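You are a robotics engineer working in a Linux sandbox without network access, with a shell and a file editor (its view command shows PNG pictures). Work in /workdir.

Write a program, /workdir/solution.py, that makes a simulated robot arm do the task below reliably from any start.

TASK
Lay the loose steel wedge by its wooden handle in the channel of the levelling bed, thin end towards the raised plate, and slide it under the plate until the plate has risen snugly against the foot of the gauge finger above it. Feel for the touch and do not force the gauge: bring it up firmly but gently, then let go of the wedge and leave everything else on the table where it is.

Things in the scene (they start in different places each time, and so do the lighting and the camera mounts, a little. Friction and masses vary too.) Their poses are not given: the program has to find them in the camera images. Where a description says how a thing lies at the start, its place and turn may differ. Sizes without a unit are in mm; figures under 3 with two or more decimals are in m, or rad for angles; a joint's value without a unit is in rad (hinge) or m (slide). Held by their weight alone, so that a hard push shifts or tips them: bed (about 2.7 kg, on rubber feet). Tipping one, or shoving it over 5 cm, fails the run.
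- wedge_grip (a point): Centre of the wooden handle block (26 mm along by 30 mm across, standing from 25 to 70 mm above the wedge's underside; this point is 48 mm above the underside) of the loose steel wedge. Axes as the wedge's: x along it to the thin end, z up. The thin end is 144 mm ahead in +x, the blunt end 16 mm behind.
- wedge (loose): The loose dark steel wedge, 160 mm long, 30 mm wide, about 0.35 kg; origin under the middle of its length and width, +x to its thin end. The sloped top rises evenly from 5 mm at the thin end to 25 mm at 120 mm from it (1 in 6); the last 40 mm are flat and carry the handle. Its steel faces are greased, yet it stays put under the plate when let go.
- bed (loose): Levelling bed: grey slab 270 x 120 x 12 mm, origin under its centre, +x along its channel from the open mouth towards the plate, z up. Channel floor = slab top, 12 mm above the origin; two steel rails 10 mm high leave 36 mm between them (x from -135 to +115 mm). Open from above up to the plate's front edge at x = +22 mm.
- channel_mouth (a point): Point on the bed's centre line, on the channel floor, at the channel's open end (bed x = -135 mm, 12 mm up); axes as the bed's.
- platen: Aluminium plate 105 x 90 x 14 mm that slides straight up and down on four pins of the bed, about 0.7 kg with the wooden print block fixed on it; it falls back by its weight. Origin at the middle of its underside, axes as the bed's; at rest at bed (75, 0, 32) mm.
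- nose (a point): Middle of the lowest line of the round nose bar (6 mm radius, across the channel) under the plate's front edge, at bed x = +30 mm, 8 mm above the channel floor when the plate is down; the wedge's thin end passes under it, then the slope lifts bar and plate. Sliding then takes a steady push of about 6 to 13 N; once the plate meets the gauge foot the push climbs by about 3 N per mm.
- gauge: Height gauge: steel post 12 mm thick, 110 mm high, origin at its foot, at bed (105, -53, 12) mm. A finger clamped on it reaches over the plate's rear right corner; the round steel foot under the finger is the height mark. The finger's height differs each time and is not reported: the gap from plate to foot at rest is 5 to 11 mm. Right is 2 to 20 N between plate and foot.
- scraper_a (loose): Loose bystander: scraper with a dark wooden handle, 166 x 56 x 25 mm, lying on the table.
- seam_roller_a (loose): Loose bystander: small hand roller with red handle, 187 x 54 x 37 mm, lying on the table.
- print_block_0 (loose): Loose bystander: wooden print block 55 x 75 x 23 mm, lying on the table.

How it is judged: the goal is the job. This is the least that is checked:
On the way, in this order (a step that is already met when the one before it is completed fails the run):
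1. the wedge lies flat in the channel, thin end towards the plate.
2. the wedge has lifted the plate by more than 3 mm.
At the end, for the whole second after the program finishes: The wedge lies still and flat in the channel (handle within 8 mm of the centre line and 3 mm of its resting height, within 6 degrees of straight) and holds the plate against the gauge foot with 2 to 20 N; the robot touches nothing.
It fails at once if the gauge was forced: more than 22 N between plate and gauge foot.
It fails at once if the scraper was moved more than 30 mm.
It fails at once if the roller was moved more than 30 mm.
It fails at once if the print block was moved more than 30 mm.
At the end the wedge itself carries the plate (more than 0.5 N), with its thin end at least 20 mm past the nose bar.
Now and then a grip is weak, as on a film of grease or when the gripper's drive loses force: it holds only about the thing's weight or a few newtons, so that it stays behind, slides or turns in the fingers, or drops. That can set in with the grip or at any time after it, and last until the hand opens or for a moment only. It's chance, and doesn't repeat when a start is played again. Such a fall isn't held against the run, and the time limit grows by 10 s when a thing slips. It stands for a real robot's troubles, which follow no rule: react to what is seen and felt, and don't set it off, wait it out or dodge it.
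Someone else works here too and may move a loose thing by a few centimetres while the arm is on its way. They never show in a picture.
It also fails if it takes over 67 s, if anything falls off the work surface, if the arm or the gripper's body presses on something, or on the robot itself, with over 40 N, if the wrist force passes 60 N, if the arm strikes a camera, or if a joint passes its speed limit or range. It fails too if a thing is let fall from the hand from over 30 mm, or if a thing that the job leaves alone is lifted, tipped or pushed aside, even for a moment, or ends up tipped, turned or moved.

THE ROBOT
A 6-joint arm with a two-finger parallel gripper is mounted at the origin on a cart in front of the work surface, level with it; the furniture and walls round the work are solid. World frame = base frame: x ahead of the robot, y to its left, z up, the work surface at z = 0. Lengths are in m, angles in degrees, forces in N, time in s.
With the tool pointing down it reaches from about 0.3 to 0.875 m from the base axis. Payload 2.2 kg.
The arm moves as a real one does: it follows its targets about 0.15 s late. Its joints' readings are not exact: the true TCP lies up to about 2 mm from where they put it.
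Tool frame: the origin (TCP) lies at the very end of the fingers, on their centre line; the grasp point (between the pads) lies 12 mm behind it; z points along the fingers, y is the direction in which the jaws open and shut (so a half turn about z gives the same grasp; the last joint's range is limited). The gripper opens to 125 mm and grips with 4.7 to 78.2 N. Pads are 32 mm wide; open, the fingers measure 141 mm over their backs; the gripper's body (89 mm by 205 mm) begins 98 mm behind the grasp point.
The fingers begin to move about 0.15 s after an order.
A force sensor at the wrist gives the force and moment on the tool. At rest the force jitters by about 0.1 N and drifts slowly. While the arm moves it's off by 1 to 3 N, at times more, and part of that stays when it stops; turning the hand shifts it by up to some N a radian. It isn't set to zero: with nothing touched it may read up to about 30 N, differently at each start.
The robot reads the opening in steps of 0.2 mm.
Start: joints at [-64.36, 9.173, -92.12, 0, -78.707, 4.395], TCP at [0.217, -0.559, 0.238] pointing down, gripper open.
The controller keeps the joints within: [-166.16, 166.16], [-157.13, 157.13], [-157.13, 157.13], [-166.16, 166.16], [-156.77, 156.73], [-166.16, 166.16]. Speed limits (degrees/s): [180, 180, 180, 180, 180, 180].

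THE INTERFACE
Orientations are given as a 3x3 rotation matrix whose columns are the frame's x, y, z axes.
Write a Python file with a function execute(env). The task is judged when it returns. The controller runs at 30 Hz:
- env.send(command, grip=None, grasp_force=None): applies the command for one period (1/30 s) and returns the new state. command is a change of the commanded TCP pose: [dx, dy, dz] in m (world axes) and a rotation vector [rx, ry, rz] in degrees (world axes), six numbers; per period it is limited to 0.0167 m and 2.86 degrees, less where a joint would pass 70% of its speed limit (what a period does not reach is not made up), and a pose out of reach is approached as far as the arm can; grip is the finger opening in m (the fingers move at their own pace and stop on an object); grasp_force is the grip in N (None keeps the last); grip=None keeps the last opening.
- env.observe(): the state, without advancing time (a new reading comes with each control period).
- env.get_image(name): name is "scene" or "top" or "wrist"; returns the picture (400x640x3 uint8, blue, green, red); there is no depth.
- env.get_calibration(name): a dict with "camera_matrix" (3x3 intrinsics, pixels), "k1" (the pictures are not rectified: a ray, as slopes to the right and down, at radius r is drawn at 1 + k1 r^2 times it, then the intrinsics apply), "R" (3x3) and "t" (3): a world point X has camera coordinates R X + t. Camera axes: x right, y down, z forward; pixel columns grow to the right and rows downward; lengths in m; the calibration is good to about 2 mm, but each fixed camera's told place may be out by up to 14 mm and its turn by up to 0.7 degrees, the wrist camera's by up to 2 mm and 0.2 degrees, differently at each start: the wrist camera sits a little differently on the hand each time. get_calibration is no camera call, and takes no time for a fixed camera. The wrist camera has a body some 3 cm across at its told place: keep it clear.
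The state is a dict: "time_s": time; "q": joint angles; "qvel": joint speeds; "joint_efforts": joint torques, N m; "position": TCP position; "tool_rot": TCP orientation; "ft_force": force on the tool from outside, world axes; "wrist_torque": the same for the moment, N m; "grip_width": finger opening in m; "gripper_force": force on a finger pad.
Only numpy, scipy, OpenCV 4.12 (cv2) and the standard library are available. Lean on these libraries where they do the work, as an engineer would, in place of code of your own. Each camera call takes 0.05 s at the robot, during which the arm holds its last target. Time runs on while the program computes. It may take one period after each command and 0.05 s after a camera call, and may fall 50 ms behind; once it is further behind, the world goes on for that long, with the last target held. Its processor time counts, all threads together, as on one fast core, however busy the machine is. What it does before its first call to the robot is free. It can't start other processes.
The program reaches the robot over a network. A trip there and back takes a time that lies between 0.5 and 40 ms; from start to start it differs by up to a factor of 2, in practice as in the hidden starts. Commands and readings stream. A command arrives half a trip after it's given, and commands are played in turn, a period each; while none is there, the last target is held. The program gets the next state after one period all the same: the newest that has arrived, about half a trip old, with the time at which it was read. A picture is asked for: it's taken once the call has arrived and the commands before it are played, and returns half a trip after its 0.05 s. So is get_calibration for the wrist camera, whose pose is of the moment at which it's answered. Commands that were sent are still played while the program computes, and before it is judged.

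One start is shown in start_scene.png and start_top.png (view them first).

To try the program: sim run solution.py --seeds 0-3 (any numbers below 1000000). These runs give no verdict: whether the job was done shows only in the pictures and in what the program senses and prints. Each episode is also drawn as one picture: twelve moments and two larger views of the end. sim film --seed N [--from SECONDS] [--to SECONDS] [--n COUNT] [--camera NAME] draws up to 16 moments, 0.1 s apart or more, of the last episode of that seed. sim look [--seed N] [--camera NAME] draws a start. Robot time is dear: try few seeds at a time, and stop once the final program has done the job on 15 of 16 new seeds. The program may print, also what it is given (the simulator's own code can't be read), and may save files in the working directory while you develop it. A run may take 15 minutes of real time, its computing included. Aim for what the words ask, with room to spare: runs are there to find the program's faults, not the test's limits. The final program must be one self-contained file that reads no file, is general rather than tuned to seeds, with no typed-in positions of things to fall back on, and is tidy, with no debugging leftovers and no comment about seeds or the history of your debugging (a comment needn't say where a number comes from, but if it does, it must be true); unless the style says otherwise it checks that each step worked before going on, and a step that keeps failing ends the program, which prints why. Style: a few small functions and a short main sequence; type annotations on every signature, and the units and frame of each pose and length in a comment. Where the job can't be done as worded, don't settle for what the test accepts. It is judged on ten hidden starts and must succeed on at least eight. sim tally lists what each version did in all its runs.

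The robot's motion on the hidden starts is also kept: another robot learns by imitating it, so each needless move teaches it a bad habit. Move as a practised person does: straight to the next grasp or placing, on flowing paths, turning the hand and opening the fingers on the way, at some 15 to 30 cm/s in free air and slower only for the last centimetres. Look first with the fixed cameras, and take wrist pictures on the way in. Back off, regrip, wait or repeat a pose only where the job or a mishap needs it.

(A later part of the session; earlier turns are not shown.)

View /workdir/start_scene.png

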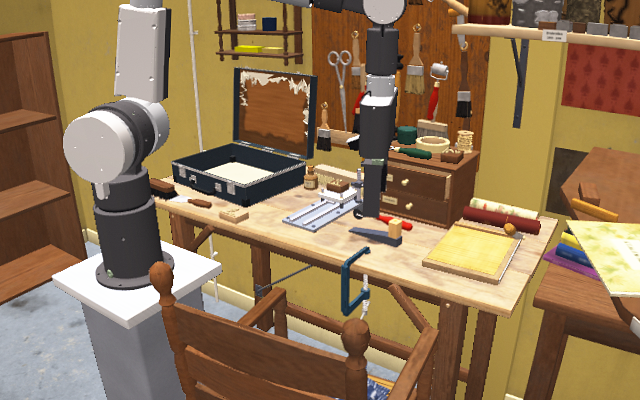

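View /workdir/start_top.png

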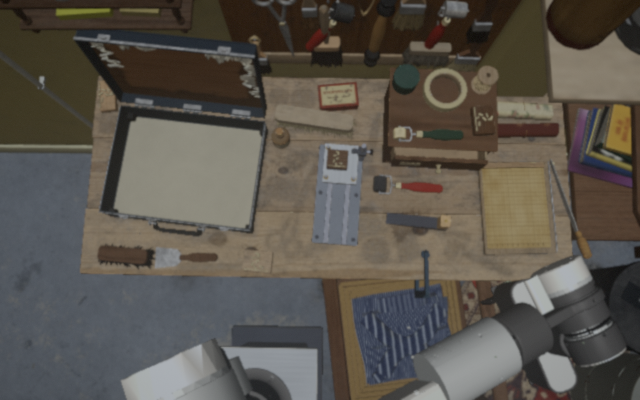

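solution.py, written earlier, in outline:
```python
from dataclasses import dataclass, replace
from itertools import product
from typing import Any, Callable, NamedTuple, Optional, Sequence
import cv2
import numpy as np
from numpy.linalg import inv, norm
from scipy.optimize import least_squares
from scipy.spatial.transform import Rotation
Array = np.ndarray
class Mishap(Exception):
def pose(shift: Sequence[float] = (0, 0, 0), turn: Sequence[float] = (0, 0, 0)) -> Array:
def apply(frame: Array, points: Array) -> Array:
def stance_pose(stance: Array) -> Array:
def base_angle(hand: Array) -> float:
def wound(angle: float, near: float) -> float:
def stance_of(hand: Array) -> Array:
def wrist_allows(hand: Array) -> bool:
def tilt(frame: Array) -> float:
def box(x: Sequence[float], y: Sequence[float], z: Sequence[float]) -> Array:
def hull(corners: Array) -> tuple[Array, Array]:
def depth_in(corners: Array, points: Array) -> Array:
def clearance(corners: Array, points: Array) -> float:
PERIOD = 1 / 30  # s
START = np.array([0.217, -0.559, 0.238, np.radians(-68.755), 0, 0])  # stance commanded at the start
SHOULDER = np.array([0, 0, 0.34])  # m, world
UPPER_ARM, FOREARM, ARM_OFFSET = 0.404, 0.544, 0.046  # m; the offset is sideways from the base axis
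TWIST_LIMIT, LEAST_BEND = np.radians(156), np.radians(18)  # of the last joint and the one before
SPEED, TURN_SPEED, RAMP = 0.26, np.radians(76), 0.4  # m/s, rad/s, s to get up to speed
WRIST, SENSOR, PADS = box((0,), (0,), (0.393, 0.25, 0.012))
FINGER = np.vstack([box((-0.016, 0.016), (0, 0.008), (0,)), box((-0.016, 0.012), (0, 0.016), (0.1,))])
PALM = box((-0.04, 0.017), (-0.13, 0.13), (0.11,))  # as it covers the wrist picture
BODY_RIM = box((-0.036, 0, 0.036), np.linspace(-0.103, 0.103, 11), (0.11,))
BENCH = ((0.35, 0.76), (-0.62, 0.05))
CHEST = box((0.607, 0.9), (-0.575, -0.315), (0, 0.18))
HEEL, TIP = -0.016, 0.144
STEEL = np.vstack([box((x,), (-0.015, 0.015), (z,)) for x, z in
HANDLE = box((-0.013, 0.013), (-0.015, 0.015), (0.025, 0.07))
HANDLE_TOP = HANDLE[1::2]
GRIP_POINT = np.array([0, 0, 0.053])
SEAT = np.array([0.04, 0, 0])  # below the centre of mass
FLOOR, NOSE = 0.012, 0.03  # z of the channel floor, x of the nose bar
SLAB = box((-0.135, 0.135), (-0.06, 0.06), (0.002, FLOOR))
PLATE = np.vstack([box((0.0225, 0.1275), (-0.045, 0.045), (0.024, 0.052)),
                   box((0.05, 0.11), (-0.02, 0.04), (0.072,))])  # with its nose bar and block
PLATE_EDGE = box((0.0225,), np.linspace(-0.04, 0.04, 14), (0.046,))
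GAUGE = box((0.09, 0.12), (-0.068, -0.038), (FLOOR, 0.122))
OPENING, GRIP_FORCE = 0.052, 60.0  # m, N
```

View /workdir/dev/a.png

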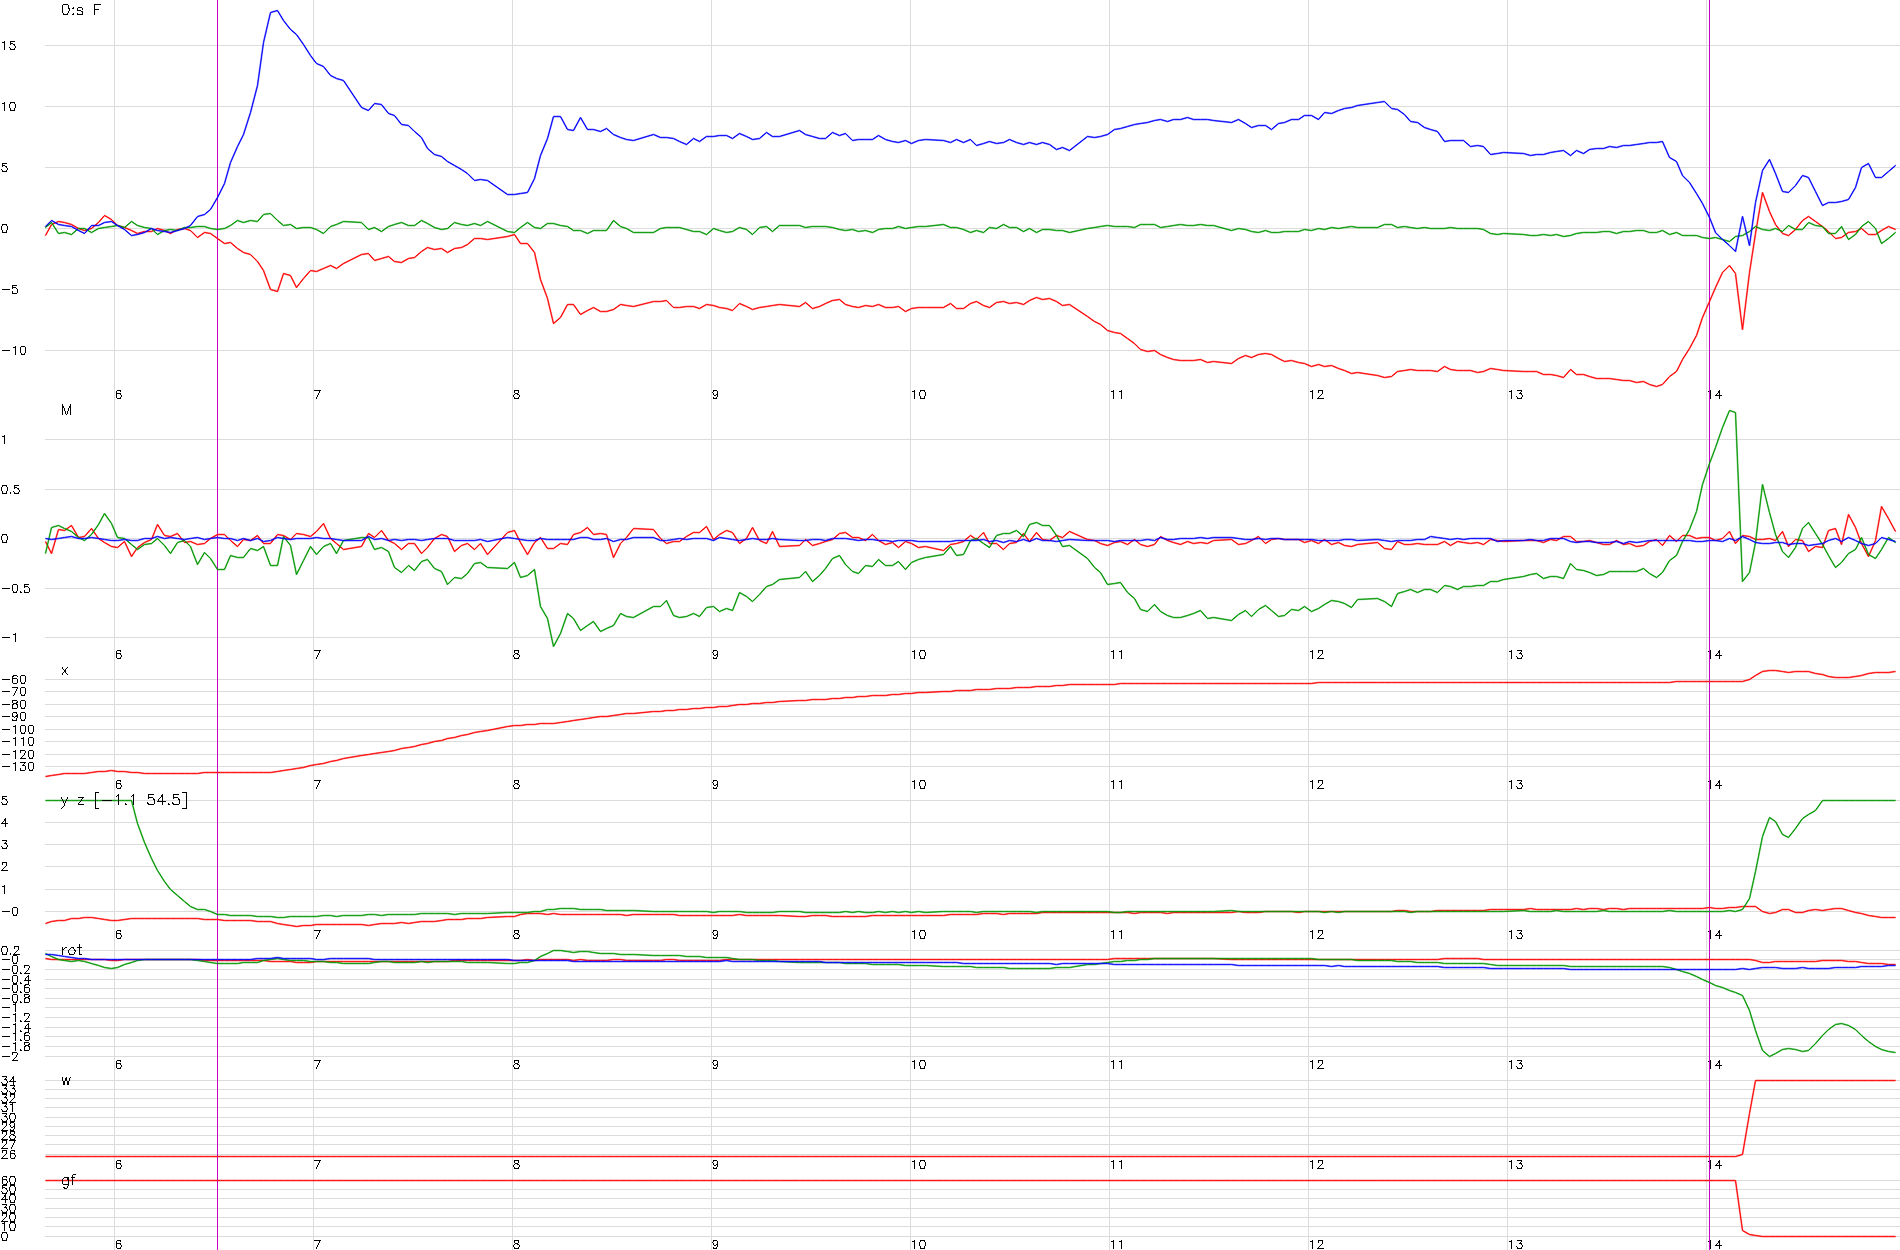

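```bash
cd /workdir; python3 dev/plot.py 11 1:s; python3 -c "
import pickle,numpy as np
from solution import *
np.set_printoptions(precision=3,suppress=True,linewidth=200)
L=pickle.load(open('dev/log/11.pkl','rb'));p=START[:3].copy()
for i,(c,k,s) in enumerate(L['S']):
  p+=c[:3]
  if s['time_s']>3.2 and i%3==0: print(s['time_s'],p,s['position'],Rotation.from_matrix(s['tool_rot']*(1,-1,-1)).as_euler('ZYX',degrees=True).round(1),s['q'].round(),s['qvel'].round(),s['ft_force'].round(1))
for c in L['C']:
  if c[0]=='fit' and c[1]>3.1: print((inv(c[3][2])@c[4][0])[:3,3]*1e3, [ (x[:3,3]*1e3,Rotation.from_matrix(x[:3,:3]).as_rotvec(degrees=True)) for x in [inv(c[3][2])@fit(View(**c[3][0]),wedge_outline,c[3][2],True)[0]]])
"
```

View /workdir/dev/a.png

```text
3.2167 [ 0.578 -0.404  0.043] [ 0.578 -0.403  0.044] [-48.2 -35.   -0. ] [ -26.   12. -126.  -53.  -15.   71.] [-0. -0.  0. -0.  0.  0.] [-7.4  6.7 -3.2]
3.3167 [ 0.578 -0.404  0.046] [ 0.578 -0.403  0.044] [-48.2 -35.   -0. ] [ -26.   12. -126.  -53.  -15.   71.] [-0.  0.  0.  1. -0. -2.] [-7.1  6.6 -3.3]
3.4167 [ 0.577 -0.404  0.056] [ 0.577 -0.403  0.044] [-48.2 -34.8  -0. ] [ -26.   12. -126.  -52.  -16.   70.] [  0.  -4.  -0.  20.  -6. -14.] [-5.1  6.4 -8.5]
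3.5167 [ 0.575 -0.404  0.072] [ 0.572 -0.404  0.049] [-48.4 -34.5  -0.2] [ -26.   11. -126.  -50.  -17.   67.] [  2. -12.   2.  36. -12. -35.] [-7.8  5.1 -8.9]
3.6167 [ 0.574 -0.404  0.087] [ 0.572 -0.404  0.063] [-48.5 -34.6  -0.2] [ -26.   10. -125.  -46.  -18.   63.] [  3. -18.   5.  41. -16. -41.] [-6.3  5.  -7.7]
3.7667 [ 0.572 -0.403  0.096] [ 0.573 -0.405  0.085] [-48.5 -35.    0.1] [ -26.    7. -125.  -41.  -20.   58.] [  1. -10.   2.  23.  -9. -25.] [-5.5  5.7 -6.9]
3.8667 [ 0.566 -0.397  0.098] [ 0.57  -0.404  0.091] [-48.  -34.8  -0.1] [ -26.    6. -125.  -39.  -21.   56.] [ -1. -11.  -2.  26.  -3. -37.] [-7.5  5.4 -9.2]
3.9667 [ 0.552 -0.386  0.098] [ 0.568 -0.399  0.097] [-45.7 -34.9  -0.1] [ -26.    5. -125.  -35.  -20.   50.] [ -6. -19. -12.  50.  10. -78.] [-3.6  6.1 -6.5]
4.0667 [ 0.534 -0.37   0.098] [ 0.557 -0.391  0.097] [-42.4 -34.6  -0.2] [ -27.    3. -127.  -29.  -19.   40.] [ -10.  -22.  -15.   75.    8. -109.] [-7.1  4.6 -7.8]
4.1667 [ 0.515 -0.353  0.098] [ 0.545 -0.382  0.095] [-38.8 -34.2  -0.2] [ -28.    1. -128.  -20.  -19.   29.] [ -11.  -20.  -11.   85.    4. -120.] [-8.7  5.2 -9.9]
4.2667 [ 0.496 -0.336  0.098] [ 0.536 -0.374  0.096] [-35.3 -34.2  -0.1] [ -29.   -1. -129.  -12.  -19.   17.] [ -13.  -17.   -7.   88.   -0. -124.] [-7.5  6.1 -9.5]
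4.425 [ 0.49  -0.331  0.098] [ 0.523 -0.365  0.096] [-31.1 -34.2   0.2] [ -31.   -4. -130.   -0.  -20.    0.] [ -8.  -8.  -3.  40.  -4. -57.] [-7.9  5.7 -9. ]
4.525 [ 0.494 -0.334  0.098] [ 0.521 -0.364  0.097] [-30.2 -34.4   0.1] [ -31.   -4. -130.    2.  -20.   -3.] [ 0.  0.  0. -1.  1.  0.] [-7.6  5.5 -7.9]
4.625 [ 0.505 -0.343  0.098] [ 0.522 -0.366  0.096] [-31.4 -34.2   0.2] [ -31.   -4. -130.   -0.  -20.    1.] [  8.   9.   1. -48.   4.  68.] [-9.7  5.7 -7.9]
4.725 [ 0.523 -0.358  0.098] [ 0.527 -0.372  0.095] [-33.8 -34.    0. ] [ -30.   -2. -129.   -7.  -19.   10.] [ 12.  16.   6. -76.   4. 106.] [-9.3  5.9 -9.4]
4.825 [ 0.543 -0.375  0.098] [ 0.536 -0.379  0.095] [-37.  -34.   -0.1] [ -29.   -0. -129.  -15.  -19.   21.] [ 12.  20.  10. -84.  -0. 120.] [-8.3  5.7 -8.6]
4.925 [ 0.561 -0.39   0.098] [ 0.548 -0.388  0.095] [-40.9 -33.9  -0.1] [ -27.    2. -127.  -23.  -19.   33.] [ 12.  25.  17. -83. -11. 124.] [-7.1  5.8 -8.5]
5.025 [ 0.573 -0.399  0.098] [ 0.56  -0.398  0.094] [-45.5 -33.8  -0.1] [ -26.    4. -125.  -31.  -21.   46.] [ 12.  30.  25. -69. -20. 113.] [-8.   4.  -8.2]
5.125 [ 0.578 -0.403  0.098] [ 0.574 -0.408  0.094] [-49.5 -33.9  -0.1] [ -25.    7. -123.  -37.  -23.   55.] [  9.  23.  22. -39. -17.  71.] [-6.5  6.6 -6.8]
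5.225 [ 0.578 -0.404  0.098] [ 0.582 -0.413  0.094] [-52.  -34.1  -0.1] [ -25.    9. -121.  -39.  -24.   60.] [  4.  10.  10. -15.  -9.  31.] [-5.3  6.1 -8.7]
5.325 [ 0.578 -0.404  0.095] [ 0.584 -0.415  0.094] [-53.1 -34.1  -0.1] [ -24.   10. -120.  -40.  -25.   62.] [ 1.  4.  2. -8. -2. 13.] [-7.1  5.9 -8. ]
5.425 [ 0.578 -0.404  0.091] [ 0.585 -0.416  0.093] [-53.4 -34.2  -0.1] [ -24.   10. -120.  -41.  -25.   63.] [ 0.  3. -0. -7. -0.  8.] [-6.5  5.9 -7.4]
5.525 [ 0.578 -0.404  0.088] [ 0.585 -0.417  0.09 ] [-53.5 -34.2  -0.2] [ -24.   10. -120.  -42.  -25.   64.] [ 0.  3.  0. -7.  3.  7.] [-7.2  5.8 -8.3]
5.625 [ 0.578 -0.404  0.084] [ 0.586 -0.417  0.088] [-53.5 -34.3  -0.2] [ -24.   10. -120.  -42.  -24.   64.] [-0.  3. -0. -7.  3.  7.] [-9.1  5.9 -6.9]
5.725 [ 0.578 -0.404  0.081] [ 0.587 -0.417  0.085] [-53.4 -34.4  -0.1] [ -24.   11. -120.  -43.  -24.   65.] [ 0.  4. -1. -7.  5.  7.] [-8.1  5.  -7.8]
5.825 [ 0.578 -0.404  0.077] [ 0.588 -0.416  0.081] [-53.3 -34.4  -0.1] [ -24.   11. -121.  -44.  -23.   66.] [ 0.  3. -1. -7.  4.  7.] [-7.   5.3 -8.4]
5.925 [ 0.578 -0.404  0.074] [ 0.588 -0.416  0.078] [-53.3 -34.4  -0.1] [ -24.   11. -121.  -44.  -23.   67.] [-1.  3. -1. -7.  3.  7.] [-6.3  6.1 -8.2]
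6.025 [ 0.578 -0.404  0.07 ] [ 0.587 -0.416  0.074] [-53.3 -34.4  -0.1] [ -24.   12. -121.  -45.  -23.   67.] [-1.  3. -1. -7.  4.  8.] [-7.   5.5 -8.5]
6.125 [ 0.578 -0.404  0.067] [ 0.587 -0.416  0.07 ] [-53.4 -34.4  -0.1] [ -25.   12. -121.  -46.  -22.   68.] [-1.  3. -1. -8.  4.  8.] [-6.7  5.5 -7.8]
6.225 [ 0.578 -0.404  0.063] [ 0.587 -0.416  0.067] [-53.4 -34.4  -0.1] [ -25.   12. -121.  -47.  -22.   69.] [-1.  3. -1. -8.  4.  8.] [-6.8  5.8 -8.4]
6.325 [ 0.578 -0.404  0.06 ] [ 0.587 -0.417  0.063] [-53.4 -34.4  -0.1] [ -25.   13. -121.  -47.  -22.   70.] [-1.  3. -1. -8.  3.  8.] [-6.6  5.3 -8.5]
6.425 [ 0.578 -0.404  0.056] [ 0.587 -0.417  0.06 ] [-53.4 -34.4  -0.1] [ -25.   13. -121.  -48.  -21.   70.] [-1.  3. -1. -8.  3.  8.] [-6.9  5.9 -8.7]
6.525 [ 0.578 -0.404  0.053] [ 0.587 -0.417  0.056] [-53.4 -34.4  -0.1] [ -25.   14. -121.  -49.  -21.   71.] [-1.  4. -1. -9.  3.  9.] [-7.6  6.1 -8.5]
6.625 [ 0.578 -0.404  0.05 ] [ 0.587 -0.417  0.053] [-53.4 -34.4  -0.1] [ -25.   14. -121.  -50.  -21.   72.] [-1.  3. -1. -8.  3.  8.] [-7.1  6.6 -8.5]
6.725 [ 0.578 -0.404  0.048] [ 0.587 -0.416  0.05 ] [-53.4 -34.3  -0.1] [ -25.   14. -122.  -51.  -20.   73.] [-1.  3. -1. -7.  3.  7.] [-6.5  6.2 -8.5]
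6.825 [ 0.578 -0.404  0.047] [ 0.587 -0.416  0.047] [-53.4 -34.3  -0.1] [ -25.   14. -122.  -51.  -20.   74.] [-0.  2. -1. -5.  2.  5.] [-6.7  6.3 -8.4]
6.925 [ 0.578 -0.404  0.046] [ 0.588 -0.417  0.047] [-53.4 -34.5  -0.1] [ -25.   15. -122.  -52.  -20.   74.] [-0.  1. -0. -5.  1.  3.] [-7.9  6.5 -1.1]
7.025 [ 0.581 -0.407  0.046] [ 0.589 -0.417  0.047] [-53.5 -34.5  -0. ] [ -25.   15. -122.  -52.  -20.   74.] [ 0.  1.  1. -1. -1.  4.] [-9.7  7.5  3.3]
7.125 [ 0.586 -0.414  0.047] [ 0.589 -0.418  0.047] [-52.9 -34.4  -0.9] [ -25.   15. -121.  -52.  -21.   74.] [  7.   6.   9.   3. -17.  -9.] [-47.4  46.4  37.3]
[-0.759 -0.585  0.   ] [(array([ 1.462,  0.575, -6.449]), array([ 0.11 , -0.986, -0.169]))]
[-0.069  0.009  0.   ] [(array([ 2.206,  1.149, -6.686]), array([ 0.079, -1.094, -0.084]))]
[0. 0. 0.] [(array([0., 0., 0.]), array([0., 0., 0.]))]
[0. 0. 0.] [(array([0., 0., 0.]), array([0., 0., 0.]))]
[-1.832 -2.146 -0.   ] [(array([ 2.139, -0.063, -9.806]), array([ 0.767, -0.928, -0.134]))]
```

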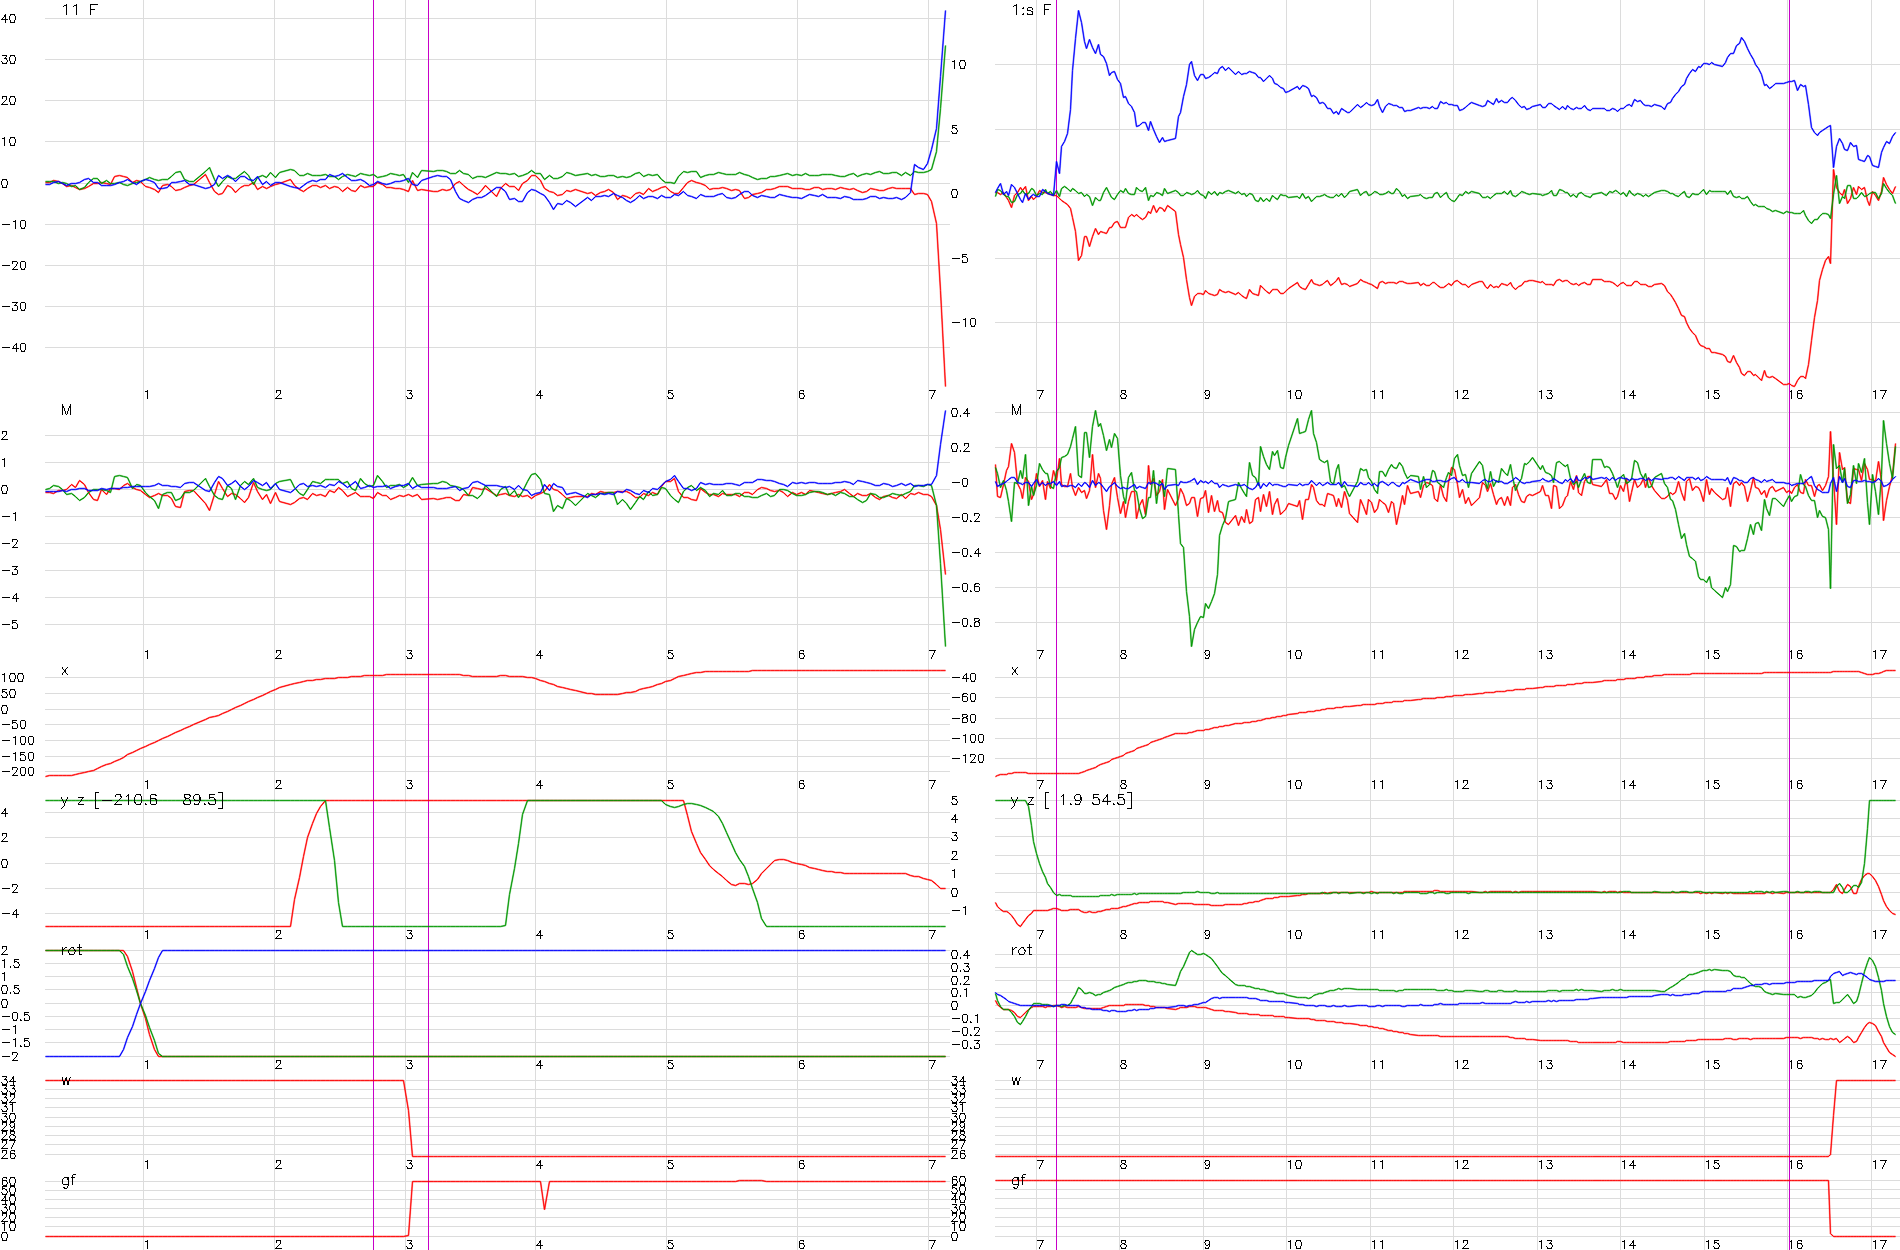

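```bash
cd /workdir; cat > dev/t6.py <<'E'
import pickle,sys;sys.path.insert(0,'.')
from solution import *
np.set_printoptions(precision=1,suppress=True,linewidth=200)
I=[]
for f in (0,1,11):
  L=pickle.load(open(f'dev/log/{f}.pkl','rb'));tg=[c[2] for c in L['C'] if c[0]=='grasp'][0]
  for c in L['C']:
    if c[0]=='fit' and c[3][1]=='wedge_outline' and 1.5<c[1]<7:
      v=View(**c[3][0]);p=c[4][0];m=fit(v,wedge_outline,p,True);x=inv(p)@m[0];print(f,c[1],x[:3,3]*1e3,Rotation.from_matrix(x[:3,:3]).as_rotvec(degrees=True),round(m[1],2),v.calibration['camera_matrix'][0])
      if c[1]==tg:
        im=cv2.resize(v.image,None,fx=6,fy=6,interpolation=cv2.INTER_CUBIC);U=v.project(wedge_outline(v,p).points)
        for u in U: cv2.circle(im,tuple(((u+.5)*6).astype(int)),2,(0,0,255),-1)
        a,b=((U.max(0)+U.min(0))*3).astype(int);I.append(im[b-200:b+200,a-680:a+680])
cv2.imwrite('dev/a.png',np.vstack(I))
E
python3 dev/t6.py
```

View /workdir/dev/a.png

```text
0 1.6083 [ 0.7  0.2 -2. ] [-0.2 -0.6  0. ] 0.97 [281.4   0.  320.2]
0 2.7333 [ 0.5  1.9 -7.1] [-0.1 -2.9 -0.7] 0.97 [281.4   0.  320.2]
0 3.2333 [ 0.3  1.4 -5. ] [ 0.  -2.2 -0.6] 0.96 [281.4   0.  320.2]
0 4.1667 [ 0.4  1.7 -5.9] [ 0.  -2.4 -0.6] 0.89 [281.4   0.  320.2]
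0 4.825 [ 0.3  1.4 -4.5] [ 0.1 -1.8 -0.5] 0.99 [281.4   0.  320.2]
0 5.55 [ 0.3  1.6 -5.5] [-0.  -2.3 -0.6] 0.99 [281.4   0.  320.2]
1 1.875 [ 0.3 -0.4 -2.2] [-0.1 -0.9  0.2] 1.0 [281.4   0.  320.2]
1 2.975 [-0.2 -1.6 -5.5] [ 0.1 -2.6  0.8] 1.0 [281.4   0.  320.2]
1 3.4667 [-0.  -1.5 -5. ] [ 0.  -2.2  0.6] 0.97 [281.4   0.  320.2]
1 4.3583 [ 0.  -1.1 -3.7] [-0.1 -1.7  0.5] 1.0 [281.4   0.  320.2]
1 5.025 [ 0.1 -1.6 -5.7] [ 0.2 -2.4  0.7] 1.0 [281.4   0.  320.2]
1 5.6833 [ 0.2 -0.8 -3.1] [ 0.  -1.2  0.3] 0.97 [281.4   0.  320.2]
1 6.4083 [-0.1 -1.6 -5.6] [ 0.1 -2.6  0.7] 1.0 [281.4   0.  320.2]
11 2.0917 [-1.2  0.1  6.4] [ 5.6  0.1 -0.3] 0.96 [281.4   0.  320.2]
11 2.0917 [-1.2  0.1  6.4] [ 5.6  0.1 -0.3] 0.96 [281.4   0.  320.2]
11 3.1833 [ 2.2  1.2 -6.6] [ 0.1 -1.1 -0.1] 1.0 [281.4   0.  320.2]
11 3.6667 [ 2.3  1.2 -6.8] [ 0.1 -1.1 -0.1] 1.0 [281.4   0.  320.2]
11 4.3583 [ 4.   2.1 -9.9] [ 0.8 -1.  -0.3] 1.0 [281.4   0.  320.2]
```

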